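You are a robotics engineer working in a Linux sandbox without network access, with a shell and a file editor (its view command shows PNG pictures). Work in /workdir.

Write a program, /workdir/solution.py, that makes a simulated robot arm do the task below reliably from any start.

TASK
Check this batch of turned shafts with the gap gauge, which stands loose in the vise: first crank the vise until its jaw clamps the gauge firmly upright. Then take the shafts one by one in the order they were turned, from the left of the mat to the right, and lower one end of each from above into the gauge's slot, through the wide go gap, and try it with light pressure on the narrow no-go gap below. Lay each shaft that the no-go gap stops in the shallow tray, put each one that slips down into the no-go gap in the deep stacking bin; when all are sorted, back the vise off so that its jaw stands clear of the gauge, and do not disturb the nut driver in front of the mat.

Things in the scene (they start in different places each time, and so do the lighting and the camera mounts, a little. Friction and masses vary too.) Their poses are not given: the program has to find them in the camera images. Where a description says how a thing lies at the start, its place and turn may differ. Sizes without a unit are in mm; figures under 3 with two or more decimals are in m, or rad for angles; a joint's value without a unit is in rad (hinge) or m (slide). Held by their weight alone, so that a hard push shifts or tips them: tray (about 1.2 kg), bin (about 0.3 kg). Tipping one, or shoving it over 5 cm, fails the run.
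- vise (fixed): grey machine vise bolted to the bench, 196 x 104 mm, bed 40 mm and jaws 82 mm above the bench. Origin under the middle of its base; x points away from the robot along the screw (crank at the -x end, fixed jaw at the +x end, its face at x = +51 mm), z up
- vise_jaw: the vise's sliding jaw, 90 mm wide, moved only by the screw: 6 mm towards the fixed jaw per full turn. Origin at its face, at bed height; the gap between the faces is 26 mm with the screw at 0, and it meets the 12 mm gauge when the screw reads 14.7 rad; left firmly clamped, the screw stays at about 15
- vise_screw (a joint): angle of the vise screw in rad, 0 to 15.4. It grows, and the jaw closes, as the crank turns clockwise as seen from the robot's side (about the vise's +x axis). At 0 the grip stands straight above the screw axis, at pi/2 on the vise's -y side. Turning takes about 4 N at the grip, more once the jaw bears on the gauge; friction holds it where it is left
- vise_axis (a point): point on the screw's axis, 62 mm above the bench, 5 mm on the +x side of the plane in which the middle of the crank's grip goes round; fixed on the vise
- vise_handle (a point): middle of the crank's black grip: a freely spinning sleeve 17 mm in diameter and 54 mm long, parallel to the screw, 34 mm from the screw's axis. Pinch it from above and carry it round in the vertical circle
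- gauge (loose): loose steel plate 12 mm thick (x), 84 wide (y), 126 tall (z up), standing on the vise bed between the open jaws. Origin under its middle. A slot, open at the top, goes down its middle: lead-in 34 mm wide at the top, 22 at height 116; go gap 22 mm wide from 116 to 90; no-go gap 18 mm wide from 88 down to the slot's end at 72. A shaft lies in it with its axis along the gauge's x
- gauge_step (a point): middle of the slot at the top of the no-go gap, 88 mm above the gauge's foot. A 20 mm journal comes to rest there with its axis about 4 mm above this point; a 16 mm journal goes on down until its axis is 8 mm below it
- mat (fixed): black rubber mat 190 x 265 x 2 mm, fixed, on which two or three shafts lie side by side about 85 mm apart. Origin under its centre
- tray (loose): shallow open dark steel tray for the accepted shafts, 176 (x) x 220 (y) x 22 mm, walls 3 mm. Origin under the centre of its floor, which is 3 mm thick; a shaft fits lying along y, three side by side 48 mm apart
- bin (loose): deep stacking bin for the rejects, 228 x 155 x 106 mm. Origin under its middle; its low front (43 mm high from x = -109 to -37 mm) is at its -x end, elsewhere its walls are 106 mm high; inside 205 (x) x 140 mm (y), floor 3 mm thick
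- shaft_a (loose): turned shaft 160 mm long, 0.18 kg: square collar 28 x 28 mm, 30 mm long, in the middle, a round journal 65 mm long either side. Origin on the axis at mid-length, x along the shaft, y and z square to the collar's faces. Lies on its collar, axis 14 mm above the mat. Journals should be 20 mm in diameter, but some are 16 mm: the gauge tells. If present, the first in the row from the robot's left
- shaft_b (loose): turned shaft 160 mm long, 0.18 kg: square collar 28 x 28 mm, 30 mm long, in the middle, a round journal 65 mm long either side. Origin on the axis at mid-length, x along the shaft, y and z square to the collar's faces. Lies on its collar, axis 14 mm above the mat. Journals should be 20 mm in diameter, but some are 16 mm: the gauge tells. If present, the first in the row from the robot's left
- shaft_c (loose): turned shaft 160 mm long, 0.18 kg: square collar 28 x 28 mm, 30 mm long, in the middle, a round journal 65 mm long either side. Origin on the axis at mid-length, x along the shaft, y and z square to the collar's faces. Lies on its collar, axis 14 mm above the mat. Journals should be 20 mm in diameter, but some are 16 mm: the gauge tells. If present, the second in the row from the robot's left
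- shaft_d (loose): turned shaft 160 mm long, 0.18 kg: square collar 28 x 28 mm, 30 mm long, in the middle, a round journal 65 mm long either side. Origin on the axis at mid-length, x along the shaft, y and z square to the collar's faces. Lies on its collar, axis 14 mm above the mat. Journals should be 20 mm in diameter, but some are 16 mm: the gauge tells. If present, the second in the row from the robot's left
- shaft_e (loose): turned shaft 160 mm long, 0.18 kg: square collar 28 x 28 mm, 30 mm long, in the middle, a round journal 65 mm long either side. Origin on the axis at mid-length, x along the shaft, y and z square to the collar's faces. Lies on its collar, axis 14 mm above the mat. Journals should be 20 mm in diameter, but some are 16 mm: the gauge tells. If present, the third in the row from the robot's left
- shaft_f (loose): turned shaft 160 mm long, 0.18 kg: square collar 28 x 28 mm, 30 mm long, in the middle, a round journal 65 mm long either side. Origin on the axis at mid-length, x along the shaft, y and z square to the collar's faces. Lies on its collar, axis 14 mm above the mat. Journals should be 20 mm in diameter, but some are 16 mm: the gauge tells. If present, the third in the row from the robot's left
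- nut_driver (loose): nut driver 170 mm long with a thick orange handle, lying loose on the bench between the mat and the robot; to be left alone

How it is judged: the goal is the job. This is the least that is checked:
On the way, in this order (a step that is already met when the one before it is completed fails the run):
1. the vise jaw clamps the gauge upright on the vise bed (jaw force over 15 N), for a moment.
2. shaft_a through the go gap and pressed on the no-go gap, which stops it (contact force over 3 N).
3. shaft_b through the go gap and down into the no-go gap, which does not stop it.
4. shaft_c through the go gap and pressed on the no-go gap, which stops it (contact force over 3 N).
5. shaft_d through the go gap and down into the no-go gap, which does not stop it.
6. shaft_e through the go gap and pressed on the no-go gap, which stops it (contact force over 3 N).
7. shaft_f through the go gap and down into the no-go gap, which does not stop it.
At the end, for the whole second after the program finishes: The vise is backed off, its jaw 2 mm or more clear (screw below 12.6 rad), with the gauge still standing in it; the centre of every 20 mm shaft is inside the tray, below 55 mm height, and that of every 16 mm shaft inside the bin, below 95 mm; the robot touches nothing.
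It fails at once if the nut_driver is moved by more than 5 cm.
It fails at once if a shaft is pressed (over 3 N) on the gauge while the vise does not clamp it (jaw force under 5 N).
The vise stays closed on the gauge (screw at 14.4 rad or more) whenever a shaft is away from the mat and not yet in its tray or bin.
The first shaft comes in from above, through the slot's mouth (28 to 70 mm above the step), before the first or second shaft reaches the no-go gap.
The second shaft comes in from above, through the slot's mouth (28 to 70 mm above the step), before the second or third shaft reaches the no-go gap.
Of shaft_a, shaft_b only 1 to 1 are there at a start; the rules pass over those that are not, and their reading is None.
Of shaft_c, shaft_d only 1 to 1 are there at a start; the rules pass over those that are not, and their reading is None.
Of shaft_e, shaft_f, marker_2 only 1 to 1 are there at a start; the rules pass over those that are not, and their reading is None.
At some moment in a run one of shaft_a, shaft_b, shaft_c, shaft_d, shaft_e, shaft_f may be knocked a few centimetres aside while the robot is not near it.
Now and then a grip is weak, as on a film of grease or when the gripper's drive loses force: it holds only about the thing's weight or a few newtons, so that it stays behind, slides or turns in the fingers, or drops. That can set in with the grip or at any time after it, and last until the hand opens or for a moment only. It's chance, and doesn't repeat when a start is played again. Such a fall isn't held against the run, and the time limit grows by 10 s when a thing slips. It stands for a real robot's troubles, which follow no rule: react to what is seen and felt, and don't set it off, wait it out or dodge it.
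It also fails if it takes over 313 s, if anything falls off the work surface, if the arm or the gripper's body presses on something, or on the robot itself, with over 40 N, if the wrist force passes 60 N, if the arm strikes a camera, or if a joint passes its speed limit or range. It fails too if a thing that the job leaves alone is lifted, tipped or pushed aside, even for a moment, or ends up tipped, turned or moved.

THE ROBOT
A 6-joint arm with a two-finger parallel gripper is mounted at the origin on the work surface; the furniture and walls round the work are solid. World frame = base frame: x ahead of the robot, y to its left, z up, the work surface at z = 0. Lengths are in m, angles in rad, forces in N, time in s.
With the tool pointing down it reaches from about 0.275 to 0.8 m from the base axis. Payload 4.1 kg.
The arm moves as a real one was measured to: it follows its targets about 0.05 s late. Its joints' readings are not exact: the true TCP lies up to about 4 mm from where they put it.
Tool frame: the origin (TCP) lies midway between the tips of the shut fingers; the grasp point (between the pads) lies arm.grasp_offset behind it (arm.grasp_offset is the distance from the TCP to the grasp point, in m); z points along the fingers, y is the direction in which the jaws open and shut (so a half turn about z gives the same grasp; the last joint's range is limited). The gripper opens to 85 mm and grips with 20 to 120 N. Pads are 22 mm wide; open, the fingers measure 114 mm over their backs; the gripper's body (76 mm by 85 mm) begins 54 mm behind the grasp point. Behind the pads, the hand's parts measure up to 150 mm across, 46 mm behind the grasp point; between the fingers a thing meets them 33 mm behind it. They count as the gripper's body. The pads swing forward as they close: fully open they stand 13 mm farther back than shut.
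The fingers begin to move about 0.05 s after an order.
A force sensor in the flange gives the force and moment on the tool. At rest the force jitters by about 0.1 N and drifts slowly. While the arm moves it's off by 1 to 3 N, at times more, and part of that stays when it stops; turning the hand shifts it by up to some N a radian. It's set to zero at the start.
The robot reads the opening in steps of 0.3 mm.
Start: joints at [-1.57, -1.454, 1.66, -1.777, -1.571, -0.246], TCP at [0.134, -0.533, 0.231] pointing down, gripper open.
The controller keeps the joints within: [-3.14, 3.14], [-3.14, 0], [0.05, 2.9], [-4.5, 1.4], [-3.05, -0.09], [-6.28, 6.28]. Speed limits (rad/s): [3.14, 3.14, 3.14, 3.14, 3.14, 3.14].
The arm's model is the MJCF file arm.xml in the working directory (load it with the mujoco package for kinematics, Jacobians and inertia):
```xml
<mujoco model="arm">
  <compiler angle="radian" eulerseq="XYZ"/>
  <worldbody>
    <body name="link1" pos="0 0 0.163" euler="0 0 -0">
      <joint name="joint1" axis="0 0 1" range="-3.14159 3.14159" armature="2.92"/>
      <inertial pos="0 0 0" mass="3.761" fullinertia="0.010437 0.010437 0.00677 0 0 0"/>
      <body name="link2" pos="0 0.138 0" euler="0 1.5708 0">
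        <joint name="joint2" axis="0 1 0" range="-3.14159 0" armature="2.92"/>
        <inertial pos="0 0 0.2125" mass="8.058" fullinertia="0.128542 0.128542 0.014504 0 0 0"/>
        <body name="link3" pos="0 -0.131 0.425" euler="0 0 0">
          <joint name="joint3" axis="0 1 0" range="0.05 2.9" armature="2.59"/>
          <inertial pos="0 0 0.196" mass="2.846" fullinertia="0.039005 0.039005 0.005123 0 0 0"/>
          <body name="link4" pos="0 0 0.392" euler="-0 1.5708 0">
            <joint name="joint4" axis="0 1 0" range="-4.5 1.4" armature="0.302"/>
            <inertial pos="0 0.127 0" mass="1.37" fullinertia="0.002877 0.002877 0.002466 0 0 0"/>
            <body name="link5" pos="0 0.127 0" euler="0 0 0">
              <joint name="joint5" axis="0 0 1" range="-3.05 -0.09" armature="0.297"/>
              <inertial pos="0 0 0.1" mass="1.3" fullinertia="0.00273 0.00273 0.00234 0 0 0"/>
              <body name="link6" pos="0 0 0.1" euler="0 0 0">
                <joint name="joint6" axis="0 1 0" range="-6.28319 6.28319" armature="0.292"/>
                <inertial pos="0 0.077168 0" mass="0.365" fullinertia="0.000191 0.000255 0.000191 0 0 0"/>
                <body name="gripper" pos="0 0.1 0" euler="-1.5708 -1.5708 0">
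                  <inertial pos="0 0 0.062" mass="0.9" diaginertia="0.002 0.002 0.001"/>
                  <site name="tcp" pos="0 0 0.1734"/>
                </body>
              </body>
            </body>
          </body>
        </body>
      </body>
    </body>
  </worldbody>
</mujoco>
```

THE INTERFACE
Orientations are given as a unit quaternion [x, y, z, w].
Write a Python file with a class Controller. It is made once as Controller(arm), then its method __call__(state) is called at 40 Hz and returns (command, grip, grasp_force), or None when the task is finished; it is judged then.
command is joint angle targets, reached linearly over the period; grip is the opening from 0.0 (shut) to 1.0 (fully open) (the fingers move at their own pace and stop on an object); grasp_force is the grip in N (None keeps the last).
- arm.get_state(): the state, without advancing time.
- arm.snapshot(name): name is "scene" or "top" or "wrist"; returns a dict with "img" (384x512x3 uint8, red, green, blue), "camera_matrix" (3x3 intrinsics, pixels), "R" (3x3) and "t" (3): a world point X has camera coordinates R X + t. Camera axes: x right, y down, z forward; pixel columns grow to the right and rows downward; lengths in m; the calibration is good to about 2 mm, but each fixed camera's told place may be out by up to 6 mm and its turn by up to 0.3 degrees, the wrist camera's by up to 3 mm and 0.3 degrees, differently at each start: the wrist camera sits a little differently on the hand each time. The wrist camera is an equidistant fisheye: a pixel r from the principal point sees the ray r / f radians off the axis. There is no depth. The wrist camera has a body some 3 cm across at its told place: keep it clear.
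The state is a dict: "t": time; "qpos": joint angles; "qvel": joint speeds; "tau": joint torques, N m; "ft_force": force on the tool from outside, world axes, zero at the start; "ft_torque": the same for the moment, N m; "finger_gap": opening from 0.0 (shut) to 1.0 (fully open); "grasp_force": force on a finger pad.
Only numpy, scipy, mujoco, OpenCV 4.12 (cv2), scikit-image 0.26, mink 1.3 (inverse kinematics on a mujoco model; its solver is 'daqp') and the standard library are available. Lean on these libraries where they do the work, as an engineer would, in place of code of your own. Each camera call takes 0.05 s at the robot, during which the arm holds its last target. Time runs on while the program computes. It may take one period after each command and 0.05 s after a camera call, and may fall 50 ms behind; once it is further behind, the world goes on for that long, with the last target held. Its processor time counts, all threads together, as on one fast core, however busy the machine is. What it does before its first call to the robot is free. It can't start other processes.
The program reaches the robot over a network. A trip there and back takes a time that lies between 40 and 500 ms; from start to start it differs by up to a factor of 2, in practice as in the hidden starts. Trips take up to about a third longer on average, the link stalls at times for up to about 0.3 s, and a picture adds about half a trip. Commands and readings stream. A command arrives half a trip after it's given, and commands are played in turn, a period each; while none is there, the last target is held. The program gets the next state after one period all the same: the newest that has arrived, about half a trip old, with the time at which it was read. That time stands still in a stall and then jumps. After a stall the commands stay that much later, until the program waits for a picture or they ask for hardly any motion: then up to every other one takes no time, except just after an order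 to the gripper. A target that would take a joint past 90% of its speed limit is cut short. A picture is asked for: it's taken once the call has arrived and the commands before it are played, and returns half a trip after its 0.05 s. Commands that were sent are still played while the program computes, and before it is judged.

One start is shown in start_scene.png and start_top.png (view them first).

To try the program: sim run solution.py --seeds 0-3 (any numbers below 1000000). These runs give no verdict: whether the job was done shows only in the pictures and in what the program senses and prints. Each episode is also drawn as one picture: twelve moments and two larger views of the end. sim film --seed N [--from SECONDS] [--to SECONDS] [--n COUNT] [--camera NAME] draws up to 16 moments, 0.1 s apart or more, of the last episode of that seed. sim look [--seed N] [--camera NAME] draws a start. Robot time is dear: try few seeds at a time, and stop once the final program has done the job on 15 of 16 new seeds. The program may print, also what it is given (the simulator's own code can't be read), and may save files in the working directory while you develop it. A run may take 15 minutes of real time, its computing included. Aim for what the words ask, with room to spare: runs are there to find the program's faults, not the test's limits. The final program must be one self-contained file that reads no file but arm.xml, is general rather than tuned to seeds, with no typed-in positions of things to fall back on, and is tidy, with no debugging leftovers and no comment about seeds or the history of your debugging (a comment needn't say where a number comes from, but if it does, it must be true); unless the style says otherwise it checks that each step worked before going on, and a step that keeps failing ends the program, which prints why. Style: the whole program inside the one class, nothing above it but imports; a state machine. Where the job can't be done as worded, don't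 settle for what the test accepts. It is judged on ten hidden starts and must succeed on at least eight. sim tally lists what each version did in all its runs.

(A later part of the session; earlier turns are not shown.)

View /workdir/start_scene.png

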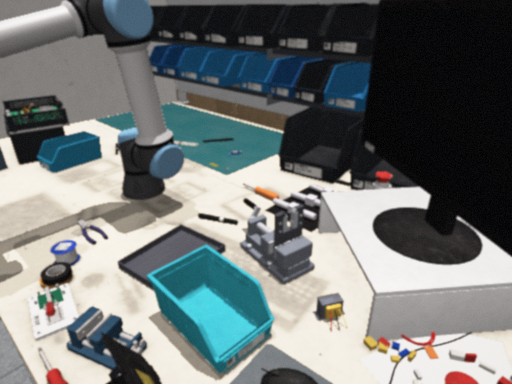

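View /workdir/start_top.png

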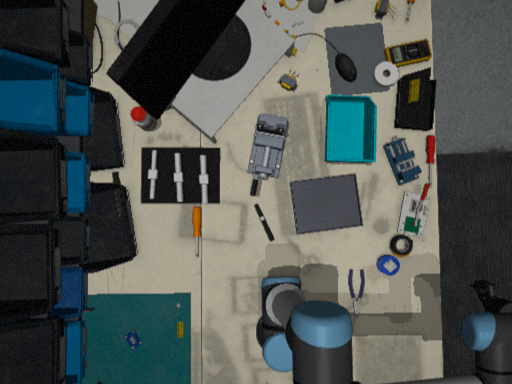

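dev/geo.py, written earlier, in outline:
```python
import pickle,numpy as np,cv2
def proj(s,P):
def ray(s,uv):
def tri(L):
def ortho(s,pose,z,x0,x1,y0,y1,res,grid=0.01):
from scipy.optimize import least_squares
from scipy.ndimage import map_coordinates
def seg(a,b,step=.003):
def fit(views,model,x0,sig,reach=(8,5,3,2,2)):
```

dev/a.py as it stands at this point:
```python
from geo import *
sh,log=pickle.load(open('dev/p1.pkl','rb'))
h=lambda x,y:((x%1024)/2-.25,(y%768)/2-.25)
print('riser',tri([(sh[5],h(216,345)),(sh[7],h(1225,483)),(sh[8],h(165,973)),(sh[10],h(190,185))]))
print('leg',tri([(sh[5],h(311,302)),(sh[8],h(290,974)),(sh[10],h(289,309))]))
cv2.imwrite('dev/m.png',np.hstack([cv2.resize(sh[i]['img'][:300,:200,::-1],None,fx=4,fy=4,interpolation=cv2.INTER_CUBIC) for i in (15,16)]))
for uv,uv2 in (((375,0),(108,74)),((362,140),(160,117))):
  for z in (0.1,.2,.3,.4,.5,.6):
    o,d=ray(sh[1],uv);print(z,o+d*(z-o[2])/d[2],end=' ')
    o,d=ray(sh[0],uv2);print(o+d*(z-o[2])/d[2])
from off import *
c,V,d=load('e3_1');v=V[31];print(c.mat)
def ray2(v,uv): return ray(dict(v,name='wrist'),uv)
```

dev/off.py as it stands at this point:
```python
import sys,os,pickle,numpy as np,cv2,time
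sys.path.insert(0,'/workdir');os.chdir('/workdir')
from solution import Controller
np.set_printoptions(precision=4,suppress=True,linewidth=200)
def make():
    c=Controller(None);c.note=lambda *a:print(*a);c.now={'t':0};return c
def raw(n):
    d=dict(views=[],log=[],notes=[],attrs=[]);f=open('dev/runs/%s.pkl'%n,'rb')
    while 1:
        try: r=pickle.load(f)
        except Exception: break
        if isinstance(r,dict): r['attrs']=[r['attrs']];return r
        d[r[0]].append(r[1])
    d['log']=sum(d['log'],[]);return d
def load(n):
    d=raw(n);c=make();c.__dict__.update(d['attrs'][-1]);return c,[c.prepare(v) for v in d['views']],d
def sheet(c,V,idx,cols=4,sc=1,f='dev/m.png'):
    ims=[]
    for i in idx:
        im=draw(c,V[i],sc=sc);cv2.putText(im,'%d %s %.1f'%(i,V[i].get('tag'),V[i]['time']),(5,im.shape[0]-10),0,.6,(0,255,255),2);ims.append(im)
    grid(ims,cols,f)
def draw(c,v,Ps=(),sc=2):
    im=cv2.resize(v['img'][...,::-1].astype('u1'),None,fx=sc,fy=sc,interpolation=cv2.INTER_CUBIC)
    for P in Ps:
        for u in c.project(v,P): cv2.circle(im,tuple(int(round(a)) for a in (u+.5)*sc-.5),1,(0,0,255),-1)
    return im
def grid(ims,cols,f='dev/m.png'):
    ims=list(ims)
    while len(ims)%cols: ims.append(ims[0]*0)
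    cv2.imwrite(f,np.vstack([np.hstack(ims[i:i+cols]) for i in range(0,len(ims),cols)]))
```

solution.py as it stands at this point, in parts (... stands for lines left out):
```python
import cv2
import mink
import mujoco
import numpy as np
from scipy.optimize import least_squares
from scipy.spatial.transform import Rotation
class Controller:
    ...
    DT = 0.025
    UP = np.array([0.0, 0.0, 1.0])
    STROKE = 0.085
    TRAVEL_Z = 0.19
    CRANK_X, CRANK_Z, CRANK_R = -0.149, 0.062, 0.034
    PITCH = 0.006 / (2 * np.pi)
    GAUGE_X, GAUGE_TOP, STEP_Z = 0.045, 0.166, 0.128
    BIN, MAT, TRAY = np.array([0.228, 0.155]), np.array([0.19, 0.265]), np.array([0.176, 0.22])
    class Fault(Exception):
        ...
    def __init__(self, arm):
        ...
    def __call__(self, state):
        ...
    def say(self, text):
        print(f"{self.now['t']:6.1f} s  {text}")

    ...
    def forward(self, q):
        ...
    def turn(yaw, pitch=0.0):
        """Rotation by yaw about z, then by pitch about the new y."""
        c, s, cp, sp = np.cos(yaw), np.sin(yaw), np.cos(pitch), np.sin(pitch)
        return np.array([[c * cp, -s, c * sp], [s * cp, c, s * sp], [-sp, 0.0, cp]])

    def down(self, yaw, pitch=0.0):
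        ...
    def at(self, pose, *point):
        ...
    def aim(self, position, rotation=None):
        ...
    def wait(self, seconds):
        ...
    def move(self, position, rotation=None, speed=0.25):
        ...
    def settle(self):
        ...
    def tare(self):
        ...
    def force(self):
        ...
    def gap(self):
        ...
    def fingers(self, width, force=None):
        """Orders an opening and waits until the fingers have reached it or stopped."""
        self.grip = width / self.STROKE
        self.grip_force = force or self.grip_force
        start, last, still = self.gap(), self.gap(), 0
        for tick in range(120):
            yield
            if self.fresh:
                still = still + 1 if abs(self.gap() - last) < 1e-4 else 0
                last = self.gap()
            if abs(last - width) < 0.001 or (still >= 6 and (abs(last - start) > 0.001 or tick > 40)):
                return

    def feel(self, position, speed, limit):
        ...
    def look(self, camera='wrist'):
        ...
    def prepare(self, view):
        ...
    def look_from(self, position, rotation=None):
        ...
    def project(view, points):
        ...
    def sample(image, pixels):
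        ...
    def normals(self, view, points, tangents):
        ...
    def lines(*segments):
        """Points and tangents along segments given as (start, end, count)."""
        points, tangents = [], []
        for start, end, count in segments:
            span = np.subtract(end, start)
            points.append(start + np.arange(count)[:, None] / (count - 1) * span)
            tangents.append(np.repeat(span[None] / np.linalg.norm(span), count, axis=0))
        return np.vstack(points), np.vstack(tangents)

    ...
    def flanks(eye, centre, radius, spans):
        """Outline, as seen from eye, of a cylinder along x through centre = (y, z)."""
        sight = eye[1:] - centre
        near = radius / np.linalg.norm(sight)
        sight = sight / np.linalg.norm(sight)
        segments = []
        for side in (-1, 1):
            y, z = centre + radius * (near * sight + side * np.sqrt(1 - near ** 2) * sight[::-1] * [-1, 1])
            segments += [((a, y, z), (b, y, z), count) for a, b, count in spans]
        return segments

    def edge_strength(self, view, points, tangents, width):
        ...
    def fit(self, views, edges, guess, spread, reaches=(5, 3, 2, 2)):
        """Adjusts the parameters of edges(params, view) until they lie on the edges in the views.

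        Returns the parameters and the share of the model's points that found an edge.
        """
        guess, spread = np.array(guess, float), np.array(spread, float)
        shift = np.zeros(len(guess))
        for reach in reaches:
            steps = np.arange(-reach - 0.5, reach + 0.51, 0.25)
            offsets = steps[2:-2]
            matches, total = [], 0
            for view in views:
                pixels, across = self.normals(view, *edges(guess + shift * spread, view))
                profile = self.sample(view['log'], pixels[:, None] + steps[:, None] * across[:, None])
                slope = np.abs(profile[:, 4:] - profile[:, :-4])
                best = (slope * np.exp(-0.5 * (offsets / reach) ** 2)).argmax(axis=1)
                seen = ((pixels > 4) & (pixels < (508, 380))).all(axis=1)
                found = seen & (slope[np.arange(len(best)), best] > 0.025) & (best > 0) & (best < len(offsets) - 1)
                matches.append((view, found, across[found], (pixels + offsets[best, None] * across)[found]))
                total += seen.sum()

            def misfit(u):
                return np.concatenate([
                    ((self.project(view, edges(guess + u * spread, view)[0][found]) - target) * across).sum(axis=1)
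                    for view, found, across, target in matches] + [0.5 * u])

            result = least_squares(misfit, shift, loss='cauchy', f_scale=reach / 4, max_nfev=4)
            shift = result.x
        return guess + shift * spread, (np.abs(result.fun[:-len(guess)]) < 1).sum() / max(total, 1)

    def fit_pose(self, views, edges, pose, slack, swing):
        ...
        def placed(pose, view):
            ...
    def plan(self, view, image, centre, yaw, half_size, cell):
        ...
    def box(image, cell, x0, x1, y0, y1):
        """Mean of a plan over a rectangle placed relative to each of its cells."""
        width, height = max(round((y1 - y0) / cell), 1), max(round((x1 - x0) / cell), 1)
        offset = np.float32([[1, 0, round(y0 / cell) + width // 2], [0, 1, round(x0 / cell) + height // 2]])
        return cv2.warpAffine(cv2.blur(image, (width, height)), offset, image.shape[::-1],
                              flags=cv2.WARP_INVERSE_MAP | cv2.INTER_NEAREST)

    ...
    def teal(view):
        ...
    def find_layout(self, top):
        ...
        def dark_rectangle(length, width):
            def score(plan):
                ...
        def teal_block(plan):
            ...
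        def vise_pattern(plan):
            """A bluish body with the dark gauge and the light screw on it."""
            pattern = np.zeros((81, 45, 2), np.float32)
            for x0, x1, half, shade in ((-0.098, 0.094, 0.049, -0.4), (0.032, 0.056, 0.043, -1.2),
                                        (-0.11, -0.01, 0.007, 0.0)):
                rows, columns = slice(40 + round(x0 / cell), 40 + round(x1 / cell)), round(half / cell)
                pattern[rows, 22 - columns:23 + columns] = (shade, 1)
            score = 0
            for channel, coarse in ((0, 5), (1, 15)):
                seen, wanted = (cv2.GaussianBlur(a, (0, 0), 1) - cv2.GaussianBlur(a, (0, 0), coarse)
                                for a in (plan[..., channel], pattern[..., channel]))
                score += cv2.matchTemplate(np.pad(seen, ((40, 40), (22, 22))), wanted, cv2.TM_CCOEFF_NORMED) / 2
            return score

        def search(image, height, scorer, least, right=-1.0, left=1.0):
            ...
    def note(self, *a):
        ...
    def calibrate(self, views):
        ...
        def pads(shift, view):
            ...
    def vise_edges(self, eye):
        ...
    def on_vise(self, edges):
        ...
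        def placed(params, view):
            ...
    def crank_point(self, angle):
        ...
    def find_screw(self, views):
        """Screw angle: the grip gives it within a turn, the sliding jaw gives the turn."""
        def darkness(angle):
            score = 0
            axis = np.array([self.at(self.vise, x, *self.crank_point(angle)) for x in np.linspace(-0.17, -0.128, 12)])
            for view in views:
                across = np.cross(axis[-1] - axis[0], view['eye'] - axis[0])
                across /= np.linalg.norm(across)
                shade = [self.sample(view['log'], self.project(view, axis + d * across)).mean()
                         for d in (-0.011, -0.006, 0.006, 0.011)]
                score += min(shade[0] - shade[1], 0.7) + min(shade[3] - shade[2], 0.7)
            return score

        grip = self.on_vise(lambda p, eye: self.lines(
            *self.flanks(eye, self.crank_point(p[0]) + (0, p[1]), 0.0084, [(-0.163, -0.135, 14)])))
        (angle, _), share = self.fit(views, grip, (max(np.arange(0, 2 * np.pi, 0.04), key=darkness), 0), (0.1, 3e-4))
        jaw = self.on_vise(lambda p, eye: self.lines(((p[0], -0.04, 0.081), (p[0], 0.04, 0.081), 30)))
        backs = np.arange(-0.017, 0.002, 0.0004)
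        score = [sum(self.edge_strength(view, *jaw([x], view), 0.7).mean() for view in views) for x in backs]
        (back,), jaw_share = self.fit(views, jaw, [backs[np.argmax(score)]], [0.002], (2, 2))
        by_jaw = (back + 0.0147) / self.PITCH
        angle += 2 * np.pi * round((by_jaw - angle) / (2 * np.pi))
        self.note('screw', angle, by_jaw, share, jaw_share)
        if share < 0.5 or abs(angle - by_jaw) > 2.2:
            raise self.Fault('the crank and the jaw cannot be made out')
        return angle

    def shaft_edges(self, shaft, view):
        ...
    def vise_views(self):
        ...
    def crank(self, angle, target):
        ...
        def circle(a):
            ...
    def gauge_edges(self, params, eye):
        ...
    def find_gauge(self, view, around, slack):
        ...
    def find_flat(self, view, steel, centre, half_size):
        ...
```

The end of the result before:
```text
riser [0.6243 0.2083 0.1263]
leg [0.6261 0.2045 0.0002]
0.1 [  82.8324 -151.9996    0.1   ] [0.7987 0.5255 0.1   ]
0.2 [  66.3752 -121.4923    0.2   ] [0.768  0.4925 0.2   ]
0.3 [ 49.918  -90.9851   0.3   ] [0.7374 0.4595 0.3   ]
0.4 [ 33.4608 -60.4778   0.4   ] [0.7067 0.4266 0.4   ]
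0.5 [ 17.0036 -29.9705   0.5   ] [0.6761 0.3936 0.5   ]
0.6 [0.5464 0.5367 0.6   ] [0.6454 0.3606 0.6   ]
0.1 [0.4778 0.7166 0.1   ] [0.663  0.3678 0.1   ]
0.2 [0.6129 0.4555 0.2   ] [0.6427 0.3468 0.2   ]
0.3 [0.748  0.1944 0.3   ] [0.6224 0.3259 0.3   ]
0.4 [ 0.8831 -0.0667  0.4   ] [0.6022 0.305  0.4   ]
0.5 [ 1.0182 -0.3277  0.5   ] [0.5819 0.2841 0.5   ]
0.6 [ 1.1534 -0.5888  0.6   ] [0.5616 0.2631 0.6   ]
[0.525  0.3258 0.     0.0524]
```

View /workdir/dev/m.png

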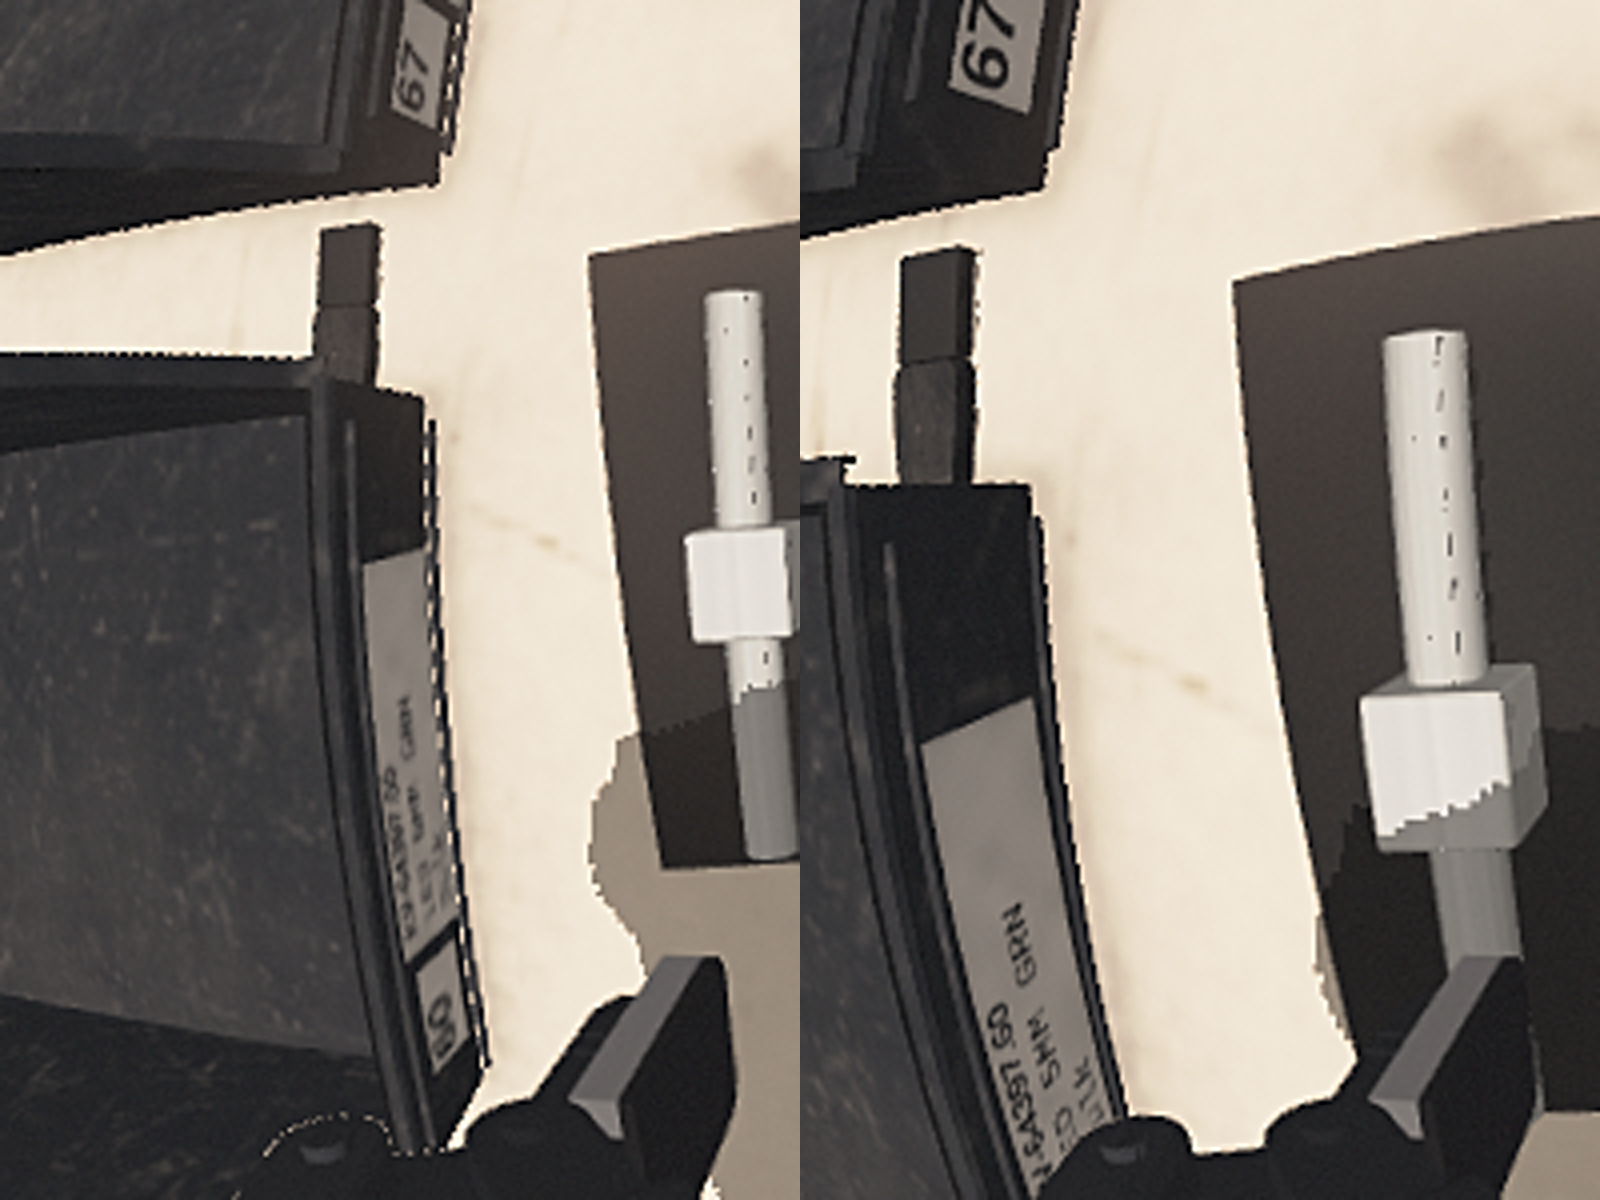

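```bash
cd /workdir; cat > dev/a.py <<'E'
from geo import *
sh,log=pickle.load(open('dev/p1.pkl','rb'))
h=lambda x,y:((x%800)/4-.4,y/4-.4)
for n,a,b in (('top corner',(320,375),(845,487)),('foot',(422,398),(1030,487)),('foot2',(440,183),(1043,187)),('top2',(335,160),(857,185))): print(n,tri([(sh[15],h(*a)),(sh[16],h(*b))]))
o,d=ray(sh[15],h(488,1070));print(o-d*o[2]/d[2])
E
python dev/a.py; sim film --seed 20 --from 45 --to 47.5 --n 4 --camera top >/dev/null; ls pics | tail -20
```

```text
top corner [0.4867 0.5049 0.0678]
foot [0.4816 0.5079 0.0027]
foot2 [0.5489 0.5123 0.0085]
top2 [0.5426 0.5125 0.0679]
[0.2552 0.4678 0.    ]
film_10_5.png
film_1_1.png
film_2_1.png
film_4_20.png
film_4_21.png
film_5_20.png
film_6_8.png
film_9_20.png
look_1.png
look_2.png
look_3.png
look_4.png
look_5.png
look_6.png
look_7.png
look_8.png
part_0_8.png
part_1_20.png
```

```bash
cd /workdir; cp solution.py dev/v1.py; cat > solution.py <<'E'
import itertools

import cv2
import mink
import mujoco
import numpy as np
from scipy.optimize import least_squares


class Controller:
    """Clamps the gap gauge in the vise, tries each shaft in it, sorts the shafts and frees the gauge.

    A state machine: each state is a generator that yields once per control period and returns
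    the next state's name. Fixtures have poses (x, y, z, yaw), shafts (x, y, z, yaw, pitch,
    journal radius); the hand's attitude is (yaw, pitch, roll) from pointing straight down.
    """

    DT = 0.025
    UP = np.array([0.0, 0.0, 1.0])
    TRIES = 5

    STROKE = 0.085
    TRAVEL_Z = 0.185
    HOLD_DEPTH = 0.008                  # how far the fingertips reach past a held shaft's axis
    FRONT_LIMIT = 0.54                  # over the mat, the raised hand keeps this side of the monitor
    LEFT_LIMIT = 0.49                   # and the hand keeps this side of the parts rack

    CRANK_X, CRANK_Z, CRANK_R = -0.149, 0.062, 0.034
    JAW_PER_RAD = 0.006 / (2 * np.pi)
    SCREW_CLAMPED, SCREW_FREE = 15.03, 11.4
    GAUGE_TOP = 0.166
    STOPPED_Z, THROUGH_Z = 0.132, 0.120  # a journal's axis on the no-go gap, and at the slot's end
    BIN, MAT, TRAY = np.array([0.228, 0.155]), np.array([0.19, 0.265]), np.array([0.176, 0.22])
    VISE_BLOCKS = (                     # x from, x to, y from, y to, top; with the gauge clamped
        (-0.098, 0.098, -0.052, 0.052, 0.014), (-0.067, -0.053, -0.052, 0.052, 0.021),
        (-0.095, 0.091, -0.038, 0.038, 0.04), (-0.001, 0.091, -0.045, 0.045, 0.082),
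        (-0.095, -0.075, -0.028, 0.028, 0.078), (-0.115, 0.0, -0.007, 0.007, 0.07),
        (-0.116, -0.095, -0.012, 0.012, 0.074), (-0.176, -0.108, -0.031, -0.013, 0.046),
        (0.039, 0.051, -0.048, 0.048, 0.166))

    class Fault(Exception):
        """A step did not work: why, and the state to go on from (by default the same one)."""

        def __init__(self, why, resume=None):
            super().__init__(why)
            self.resume = resume

    def __init__(self, arm):
        self.arm = arm
        self.model = mujoco.MjModel.from_xml_path('arm.xml')
        self.data = mujoco.MjData(self.model)
        self.ik = mink.Configuration(self.model)
        self.ik_task = mink.FrameTask('tcp', 'site', 1.0, 1.0)
        self.rng = np.random.default_rng(0)
        self.states = {name: getattr(self, name) for name in (
            'survey', 'find_vise', 'clamp', 'inspect', 'choose', 'pick', 'gauge', 'lay',
            'set_down', 'search', 'unclamp')}
        self.state = 'survey'
        self.failures = dict.fromkeys(self.states, 0)
        self.machine = self.run()

        self.now = self.fresh = self.tcp = self.tool = None     # the latest readings
        self.goal = self.attitude = None                        # the commanded pose
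        self.grip, self.grip_force = 1.0, 40.0
        self.force_zero = np.zeros(3)
        self.holding = False

        self.camera_shift = np.zeros(3)
        self.steel_look = None
        self.bin = self.mat = self.tray = self.vise = None
        self.screw = self.gauge_y = None
        self.waiting, self.in_tray = [], []
        self.rejects, self.bin_cover = 0, 0.0
        self.shaft = self.shaft_views = None                    # the shaft being worked on
        self.accepted = self.grasp_along = self.lost_at = None

    def __call__(self, state):
        first = self.now is None
        self.fresh = first or state['t'] > self.now['t']
        self.now = state
        self.data.qpos[:] = state['qpos']
        mujoco.mj_kinematics(self.model, self.data)
        self.tcp, self.tool = self.data.site_xpos[0].copy(), self.data.site_xmat[0].reshape(3, 3).copy()
        if first:
            self.ik.update(state['qpos'])
            self.goal = self.tcp.copy()
            self.attitude = np.array([np.arctan2(self.tool[1, 0], self.tool[0, 0]), 0.0, 0.0])
        try:
            if self.holding and self.gap() < 0.01:
                self.holding, self.lost_at = False, self.tcp.copy()
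                self.machine.throw(self.Fault('the shaft has slipped from the fingers', 'search'))
            else:
                next(self.machine)
        except StopIteration:
            return None
        return self.ik.q.copy(), self.grip, self.grip_force

    def run(self):
        while self.state != 'done':
            try:
                self.state = yield from self.states[self.state]()
            except self.Fault as fault:
                self.say(f'{self.state}: {fault}')
                self.failures[self.state] += 1
                if self.failures[self.state] >= self.TRIES:
                    self.say(f'giving up: {self.state} failed {self.TRIES} times')
                    return
                self.state = fault.resume or self.state
        self.say('all shafts are sorted and the gauge is free')

    def say(self, text):
        print(f"{self.now['t']:6.1f} s  {text}")

    def note(self, *a):
        pass

    # ------------------------------------------------------------------ states

    def survey(self):
        """Finds roughly where everything stands, while the arm is out of the top camera's way."""
        self.bin, self.mat, self.tray, self.vise = self.find_layout((yield from self.look('top')))
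        yield from self.move(self.at(self.tray, 0, -0.08, 0.25), self.attitude / 2)
        return 'find_vise'

    def find_vise(self):
        views = yield from self.view_vise()
        self.calibrate(views)
        vise, share = self.fit_fixture(views, self.vise_edges, self.vise, 0.02 + 0.01 * self.failures['find_vise'])
        self.note('vise', vise, share)
        if share < 0.45:
            raise self.Fault('the wrist camera does not see the vise')
        self.vise = vise
        self.mat[2] = self.tray[2] = self.bin[2] = vise[2]
        self.screw = self.find_screw(views)
        return 'clamp'

    def clamp(self):
        push = yield from self.crank(self.SCREW_CLAMPED)
        views = yield from self.view_vise()
        self.screw = self.find_screw(views)
        if self.screw < self.SCREW_CLAMPED - 0.17 or push < 12:
            raise self.Fault(f'not clamped: screw at {self.screw:.2f} rad, {push:.0f} N at the grip')
        self.gauge_y, share = self.find_gauge(views[0], 0.0, 0.016)
        if share < 0.4:
            raise self.Fault('the gauge does not stand upright between the jaws')
        self.say(f'gauge clamped: screw at {self.screw:.2f} rad, {push:.0f} N at the grip')
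        return 'inspect'

    def inspect(self):
        yield from self.view_tray()
        yield from self.view_bin()
        return 'choose'

    def choose(self):
        """Takes the leftmost shaft that is still on or by the mat."""
        tries = self.failures['choose']
        views = yield from self.view_around(self.mat[:3], ((-0.05, -0.05), (-0.04, 0.05)), 0.19 + 0.02 * tries)
        if self.steel_look is None:
            self.learn_steel(views[0])
        shafts = [s for s in self.find_shafts(views, self.mat[:3], 0.21, (0.016,))
                  if not self.inside(self.tray, self.TRAY, s)]
        expected = len(self.waiting) if self.shaft is not None else 3 - (len(self.loose_things(views[0], -1)) > 60)
        if len(shafts) < expected:
            raise self.Fault(f'{len(shafts)} shafts in sight by the mat, {expected} expected')
        if not shafts:
            return 'unclamp'
        *self.waiting, self.shaft = sorted(shafts, key=lambda s: self.within(self.mat, s[:3])[1])
        self.shaft_views, self.accepted = views, None
        return 'pick'

    def pick(self):
        """Grips the shaft by its collar or, where that is hemmed in, by a journal."""
        self.lost_at = self.shaft[:3].copy()
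        near_vise = self.shaft[1] < self.mat[1] - 0.16 or self.shaft[2] > 0.04
        height = max(0.19, self.shaft[2] + 0.1) if near_vise else 0.11
        views = yield from self.view_around(self.shaft[:3], ((-0.04, 0.0),), height)
        shaft, share = self.fit_shaft(self.shaft_views + views, self.shaft)
        close_share = self.fit(views, self.shaft_edges, shaft, [1e-3, 1e-3, 1e-4, 1e-2, 1e-4, 1e-4], (2,))[1]
        self.note('pick', shaft, share, close_share)
        if close_share < 0.45:
            raise self.Fault('the shaft is no longer where it was', 'search')
        if shaft[2] < self.vise[2] + 0.022 and abs(shaft[4]) < 0.06:
            shaft[2], shaft[4] = self.vise[2] + 0.016, 0.0
        self.shaft = shaft

        position, attitude, opening, self.grasp_along = self.plan_grasp(shaft, self.obstacles(views[0]))
        back = -self.hand(attitude)[:, 2]
        above = position + 0.045 * back
        self.grip = opening / self.STROKE
        if near_vise or abs(attitude[0] - self.attitude[0]) > 1.2:
            yield from self.move(self.clear_of_monitor(position + back * max(0.08, (0.18 - position[2]) / back[2])),
                                 attitude)
        yield from self.move(above, attitude)
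        yield from self.tare()
        blocked = yield from self.feel(position, 0.02, 7)
        if blocked and (self.tcp - position) @ back > 0.005:
            yield from self.withdraw()
            raise self.Fault('something is in the way of the fingers', 'search')
        if blocked:
            yield from self.move(self.goal + 0.002 * back)
        yield from self.fingers(0.0, 90)
        self.holding = True
        self.note('gripped', self.gap(), self.force(), blocked)
        yield from self.move(self.goal + 0.04 * self.UP, speed=0.06)
        yield from self.rise()
        if self.grasp_along:
            self.say('the collar was hemmed in: moving the shaft to a free place')
            return 'set_down'
        return 'gauge' if self.accepted is None else 'lay'

    def gauge(self):
        """Lowers the journal into the slot until it is stopped; the height gives the verdict."""
        def over(axis_height):
            return self.at(self.vise, -0.005, across, axis_height - self.HOLD_DEPTH)

        across = self.gauge_y
        yield from self.move(over(self.TRAVEL_Z + self.HOLD_DEPTH), (self.vise[3], 0, 0))
        view = yield from self.look()
        held = self.in_hand(view)
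        if held is None:
            raise self.Fault('the shaft has shifted in the fingers', 'set_down')
        gauge_y, share = self.find_gauge(view, self.gauge_y, 0.002)
        journal_y = self.within(self.vise, held[:3] + 0.05 * self.turn(*held[3:5])[:, 0])[1]
        across += np.clip((gauge_y if share > 0.4 else self.gauge_y) - journal_y, -0.0015, 0.0015)
        self.note('align', across - self.gauge_y)

        yield from self.move(over(self.GAUGE_TOP + 0.008))
        yield from self.tare()
        pressed = yield from self.press_into_slot()
        height = self.tcp[2] + self.HOLD_DEPTH - self.vise[2]
        self.note('pressed', pressed, height, self.force(), self.within(self.vise, self.tcp)[1] - across)
        yield from self.move(self.goal + 0.045 * self.UP, speed=0.05)
        yield from self.rise()

        stopped = height > (self.STOPPED_Z + self.THROUGH_Z) / 2
        if not pressed or height > self.STOPPED_Z + 0.007:
            raise self.Fault(f'no clean reading (axis at {height * 1000:.0f} mm)', 'set_down')
        if stopped != (self.shaft[5] > 0.009):
            raise self.Fault('the reading does not fit the look of the journal', 'set_down')
        self.accepted = stopped
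        self.say(f"axis at {height * 1000:.1f} mm: the no-go gap {'stops' if stopped else 'passes'} the shaft")
        return 'lay'

    def lay(self):
        """Lays the shaft in the tray or the bin and looks that it is there."""
        if self.accepted:
            attitude = (self.tray[3] - np.pi / 2, 0, 0)
            spots = [self.at(self.tray, x, 0, 0.017) for x in (0.05, -0.05, 0.0)]
            spot, room = self.roomiest(spots, attitude, [self.shaft_top(s) for s in self.in_tray])
            start, end = (0.012, -0.006) if room > 0 else (0.04, -0.006)
            yield from self.move(self.at(self.tray, 0.04, 0.1, self.TRAVEL_Z), (self.tray[3] - 0.5, 0, 0))
        else:
            attitude = (self.bin[3], 0, 0)
            spot = self.at(self.bin, (0.0, 0.012, -0.012)[self.rejects % 3], 0, 0.017)
            start, end = 0.03 + 0.02 * self.rejects, 0.01
        spot = spot - self.HOLD_DEPTH * self.UP
        yield from self.move((*spot[:2], self.TRAVEL_Z), attitude)
        if self.in_hand((yield from self.look())) is None:
            self.say('the shaft has shifted in the fingers: lowering it with care')
            start, self.grip_force = max(start, 0.07), 25
        yield from self.move(spot + start * self.UP)
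        yield from self.tare()
        touched = yield from self.feel(spot + end * self.UP, 0.012, 5)
        self.note('laid', touched, self.tcp - spot, self.force())
        yield from self.let_go()

        if self.accepted:
            shafts = self.find_shafts((yield from self.view_tray()), self.tray[:3], 0.11, (0.017,))
            shafts = [s for s in shafts if self.inside(self.tray, self.TRAY, s)]
            if len(shafts) <= len(self.in_tray):
                raise self.Fault('the shaft is not seen in the tray', 'search')
            self.in_tray = shafts
        else:
            cover = self.steel_in_bin((yield from self.view_bin()))
            if cover < 0.5:
                raise self.Fault('the shaft is not seen in the bin', 'search')
            self.rejects, self.bin_cover = self.rejects + 1, cover
        return self.shaft_sorted()

    def shaft_sorted(self):
        self.say(f"the shaft is in the {'tray' if self.accepted else 'bin'}")
        self.failures = dict.fromkeys(self.states, 0)
        return 'choose'

    def set_down(self):
        """Puts a badly held shaft on a free part of the mat, to be gripped afresh."""
        attitude = (self.mat[3] + np.pi * round((self.attitude[0] - self.mat[3]) / np.pi), 0, 0)
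        spots = [self.at(self.mat, -0.01, y, 0.016) for y in np.arange(-0.08, 0.081, 0.01)]
        spot, _ = self.roomiest(spots, attitude, [self.shaft_top(s) for s in self.waiting] + [self.loose])
        spot = spot + self.grasp_along * self.turn(attitude[0])[:, 0] - self.HOLD_DEPTH * self.UP
        yield from self.move(self.clear_of_monitor((*spot[:2], self.TRAVEL_Z)), attitude)
        yield from self.move(spot + 0.06 * self.UP)
        self.grip_force = 60 if self.grasp_along else 25
        yield from self.tare()
        yield from self.feel(spot - 0.004 * self.UP, 0.015, 8)
        yield from self.let_go()
        self.lost_at = spot - self.grasp_along * self.turn(attitude[0])[:, 0]
        return 'search'

    def search(self):
        """Looks for the shaft round the place where it left the hand, then farther out."""
        if self.goal[2] < self.TRAVEL_Z - 0.01:
            yield from self.let_go()
        ring = ((0, 0), (0, 0.12), (0, -0.12), (-0.12, 0), (0.08, 0))[self.failures['search'] % 5]
        centre = np.array([*(self.lost_at[:2] + ring), self.vise[2]])
        views = yield from self.view_around(centre, ((-0.01, 0.0), (-0.06, -0.06), (-0.06, 0.06)), 0.23)
        shafts = self.find_shafts(views, centre, 0.19, (0.016, 0.06, 0.11))
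        strays = [s for s in shafts if (s[5] > 0.009) == (self.shaft[5] > 0.009)
                  and not (s[5] < 0.009 and self.inside(self.bin, self.BIN, s) and s[2] < 0.09)
                  and all(np.linalg.norm(s[:3] - known[:3]) > 0.014 for known in self.waiting + self.in_tray)]
        if not strays:
            if self.accepted is False and self.inside(self.bin, self.BIN + 0.08, self.lost_at):
                cover = self.steel_in_bin((yield from self.view_bin()))
                if cover > self.bin_cover + 0.3:
                    self.rejects, self.bin_cover = self.rejects + 1, cover
                    return self.shaft_sorted()
            raise self.Fault('the shaft is not in sight')

        def novelty(s):
            moved = min([np.linalg.norm(s[:3] - known[:3]) for known in self.waiting + self.in_tray] + [0.07])
            return 2 * moved - np.linalg.norm(s[:2] - self.lost_at[:2])

        self.shaft, self.shaft_views = max(strays, key=novelty), views
        self.failures['search'] = 0
        others = [s for s in shafts if s is not self.shaft]
        self.waiting = [self.seen_again(known, others) for known in self.waiting]
        self.in_tray = [self.seen_again(known, others) for known in self.in_tray]
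        if self.accepted and self.lies_in_tray(self.shaft):
            self.in_tray.append(self.shaft)
            return self.shaft_sorted()
        return 'pick'

    def unclamp(self):
        yield from self.crank(self.SCREW_FREE)
        views = yield from self.view_vise()
        self.screw = self.find_screw(views)
        if self.screw > self.SCREW_FREE + 0.6:
            raise self.Fault(f'the jaw is not clear yet: screw at {self.screw:.2f} rad')
        if self.find_gauge(views[0], self.gauge_y, 0.004)[1] < 0.25:
            raise self.Fault('the gauge is not seen standing in the vise')
        self.say(f'vise backed off: screw at {self.screw:.2f} rad')
        return 'done'

    # ------------------------------------------------------------------ skills

    def crank(self, target):
        """Pinches the grip and carries it round until the screw reads target or binds.

        The path gives way to all force across it. Returns the last push along it.
        """
        axes, angle = self.turn(self.vise[3]), self.screw
        way = 1 if target == self.SCREW_CLAMPED else -1

        def circle(a):
            return self.at(self.vise, self.CRANK_X - 0.002, *self.crank_point(a)) - 0.015 * self.UP

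        def tangent(a):
            return axes @ (0, -np.cos(a), -np.sin(a))

        yield from self.move((*circle(angle)[:2], self.TRAVEL_Z), (self.vise[3], 0, 0))
        self.grip = 0.04 / self.STROKE
        yield from self.move(circle(angle) + 0.03 * self.UP)
        yield from self.tare()
        push = 0.0
        if not (yield from self.feel(circle(angle), 0.025, 7)):
            yield from self.tare()
            yield from self.fingers(0.0, 60)
            give, rate = np.zeros(3), 0.0
            for _ in range(int((abs(target - angle) / 0.3 + 12) / self.DT)):
                reached = angle + (self.tcp - give - circle(angle)) @ tangent(angle) / self.CRANK_R
                push = -self.force() @ tangent(reached)
                strain = self.force() + push * tangent(reached)
                tight = reached > 14.5
                if (way * (target - reached) < 0.01 or abs(push) > (34 if tight else 14)
                        or np.linalg.norm(strain) > (20 if tight else 13) or not 0.011 < self.gap() < 0.02):
                    break
                if self.fresh:
                    give += 6e-6 * np.clip(strain, -10, 10)
                rate += np.clip((0.16 if angle > 14.45 else 0.75) - rate, -0.04, 0.04)
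                if way * (angle - reached) < 0.35 * rate + 0.08:
                    angle += way * rate * self.DT
                self.aim(circle(angle) + give)
                yield
            self.note('crank', reached, push, strain, give, self.gap())
            self.aim(self.tcp)
        yield from self.fingers(0.04)
        yield from self.rise()
        return push

    def press_into_slot(self):
        """Sinks the journal, giving way sideways; True once it bears on the gauge with light pressure."""
        sideways = self.turn(self.vise[3])[:, 1]
        bearing = 0
        for _ in range(int(22 / self.DT)):
            height = self.goal[2] + self.HOLD_DEPTH - self.vise[2]
            up, side = self.force()[2], self.force() @ sideways
            if self.fresh:
                bearing = bearing + 1 if up > 5.5 and abs(side) < 0.6 * up else 0
                speed = np.interp(height, (self.STOPPED_Z + 0.006, self.STOPPED_Z + 0.012), (0.004, 0.014))
                sink = speed * np.clip(1 - max(up, abs(side)) / 8, -0.5, 1)
                slide = 4e-4 * np.clip(side - np.clip(side, -0.8, 0.8), -6, 6)
                self.aim(self.goal + self.DT * (slide * sideways - sink * self.UP))
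            if bearing >= 20:
                return True
            if height < self.THROUGH_Z - 0.006:
                break
            yield
        return False

    def let_go(self):
        self.holding, self.lost_at = False, self.tcp.copy()
        yield from self.fingers(max(self.gap(), 0.02) + 0.011)
        yield from self.withdraw()

    def withdraw(self):
        yield from self.move(self.goal - 0.04 * self.hand(self.attitude)[:, 2], speed=0.1)
        yield from self.rise()

    def rise(self):
        yield from self.move(self.clear_of_monitor((*self.goal[:2], max(self.goal[2], self.TRAVEL_Z))))

    def clear_of_monitor(self, point):
        x, y, z = point
        return np.array([min(x, self.FRONT_LIMIT) if y > self.mat[1] - 0.14 else x, y, z])

    def view_around(self, centre, offsets, height):
        """Wrist pictures from several places about centre, with the hand open."""
        self.grip, views = 1.0, []
        for offset in offsets:
            yield from self.move(self.clear_of_monitor((*(centre[:2] + offset), height)), (0, 0, 0))
            views.append((yield from self.look()))
        return views

    def view_vise(self):
        self.grip, views = 1.0, []
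        for point in ((-0.04, 0.0, 0.22), (-0.12, -0.045, 0.2), (-0.12, 0.035, 0.2)):
            yield from self.move(self.at(self.vise, *point), (self.vise[3], 0, 0))
            views.append((yield from self.look()))
        return views

    def view_tray(self):
        views = yield from self.view_around(self.tray[:3], ((-0.05, 0.0), (-0.01, 0.0)), 0.2)
        tray, share = self.fit_fixture(views, self.tray_edges, self.tray, 0.016)
        self.note('tray', tray, share)
        if share > 0.4:
            self.tray[[0, 1, 3]] = tray[[0, 1, 3]]
        return views

    def view_bin(self):
        views = yield from self.view_around(self.bin[:3], ((-0.06, 0.0),), 0.23)
        pose, share = self.fit_fixture(views, self.bin_edges, self.bin, 0.02)
        self.note('bin', pose, share)
        if share > 0.4:
            self.bin[[0, 1, 3]] = pose[[0, 1, 3]]
        return views[0]

    # ------------------------------------------------------------------ motion

    @staticmethod
    def turn(yaw, pitch=0.0):
        """Rotation by yaw about z, then by pitch about the new y."""
        c, s, cp, sp = np.cos(yaw), np.sin(yaw), np.cos(pitch), np.sin(pitch)
        return np.array([[c * cp, -s, c * sp], [s * cp, c, s * sp], [-sp, 0.0, cp]])

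    def hand(self, attitude):
        """Tool rotation for an attitude. The camera is on the side that yaw points to."""
        c, s = np.cos(attitude[2]), np.sin(attitude[2])
        return self.turn(*attitude[:2]) @ [[1, 0, 0], [0, -c, s], [0, -s, -c]]

    def at(self, pose, *point):
        """World position of a point given in a fixture's frame."""
        return pose[:3] + self.turn(pose[3]) @ point

    def within(self, pose, points):
        """World points in a fixture's frame."""
        return (points - pose[:3]) @ self.turn(pose[3])

    def inside(self, pose, size, point):
        return (np.abs(self.within(pose, point[:3])[:2]) < size / 2).all()

    def gap(self):
        return self.now['finger_gap'] * self.STROKE

    def force(self):
        return self.now['ft_force'] - self.force_zero

    def aim(self, position, attitude=None):
        self.goal = np.array(position, float)
        if attitude is not None:
            self.attitude = attitude
        self.ik_task.set_target(mink.SE3.from_rotation_and_translation(
            mink.SO3.from_matrix(self.hand(self.attitude)), self.goal))
        for _ in range(2):
            self.ik.integrate_inplace(mink.solve_ik(self.ik, [self.ik_task], 1.0, 'daqp', damping=1e-9), 1.0)

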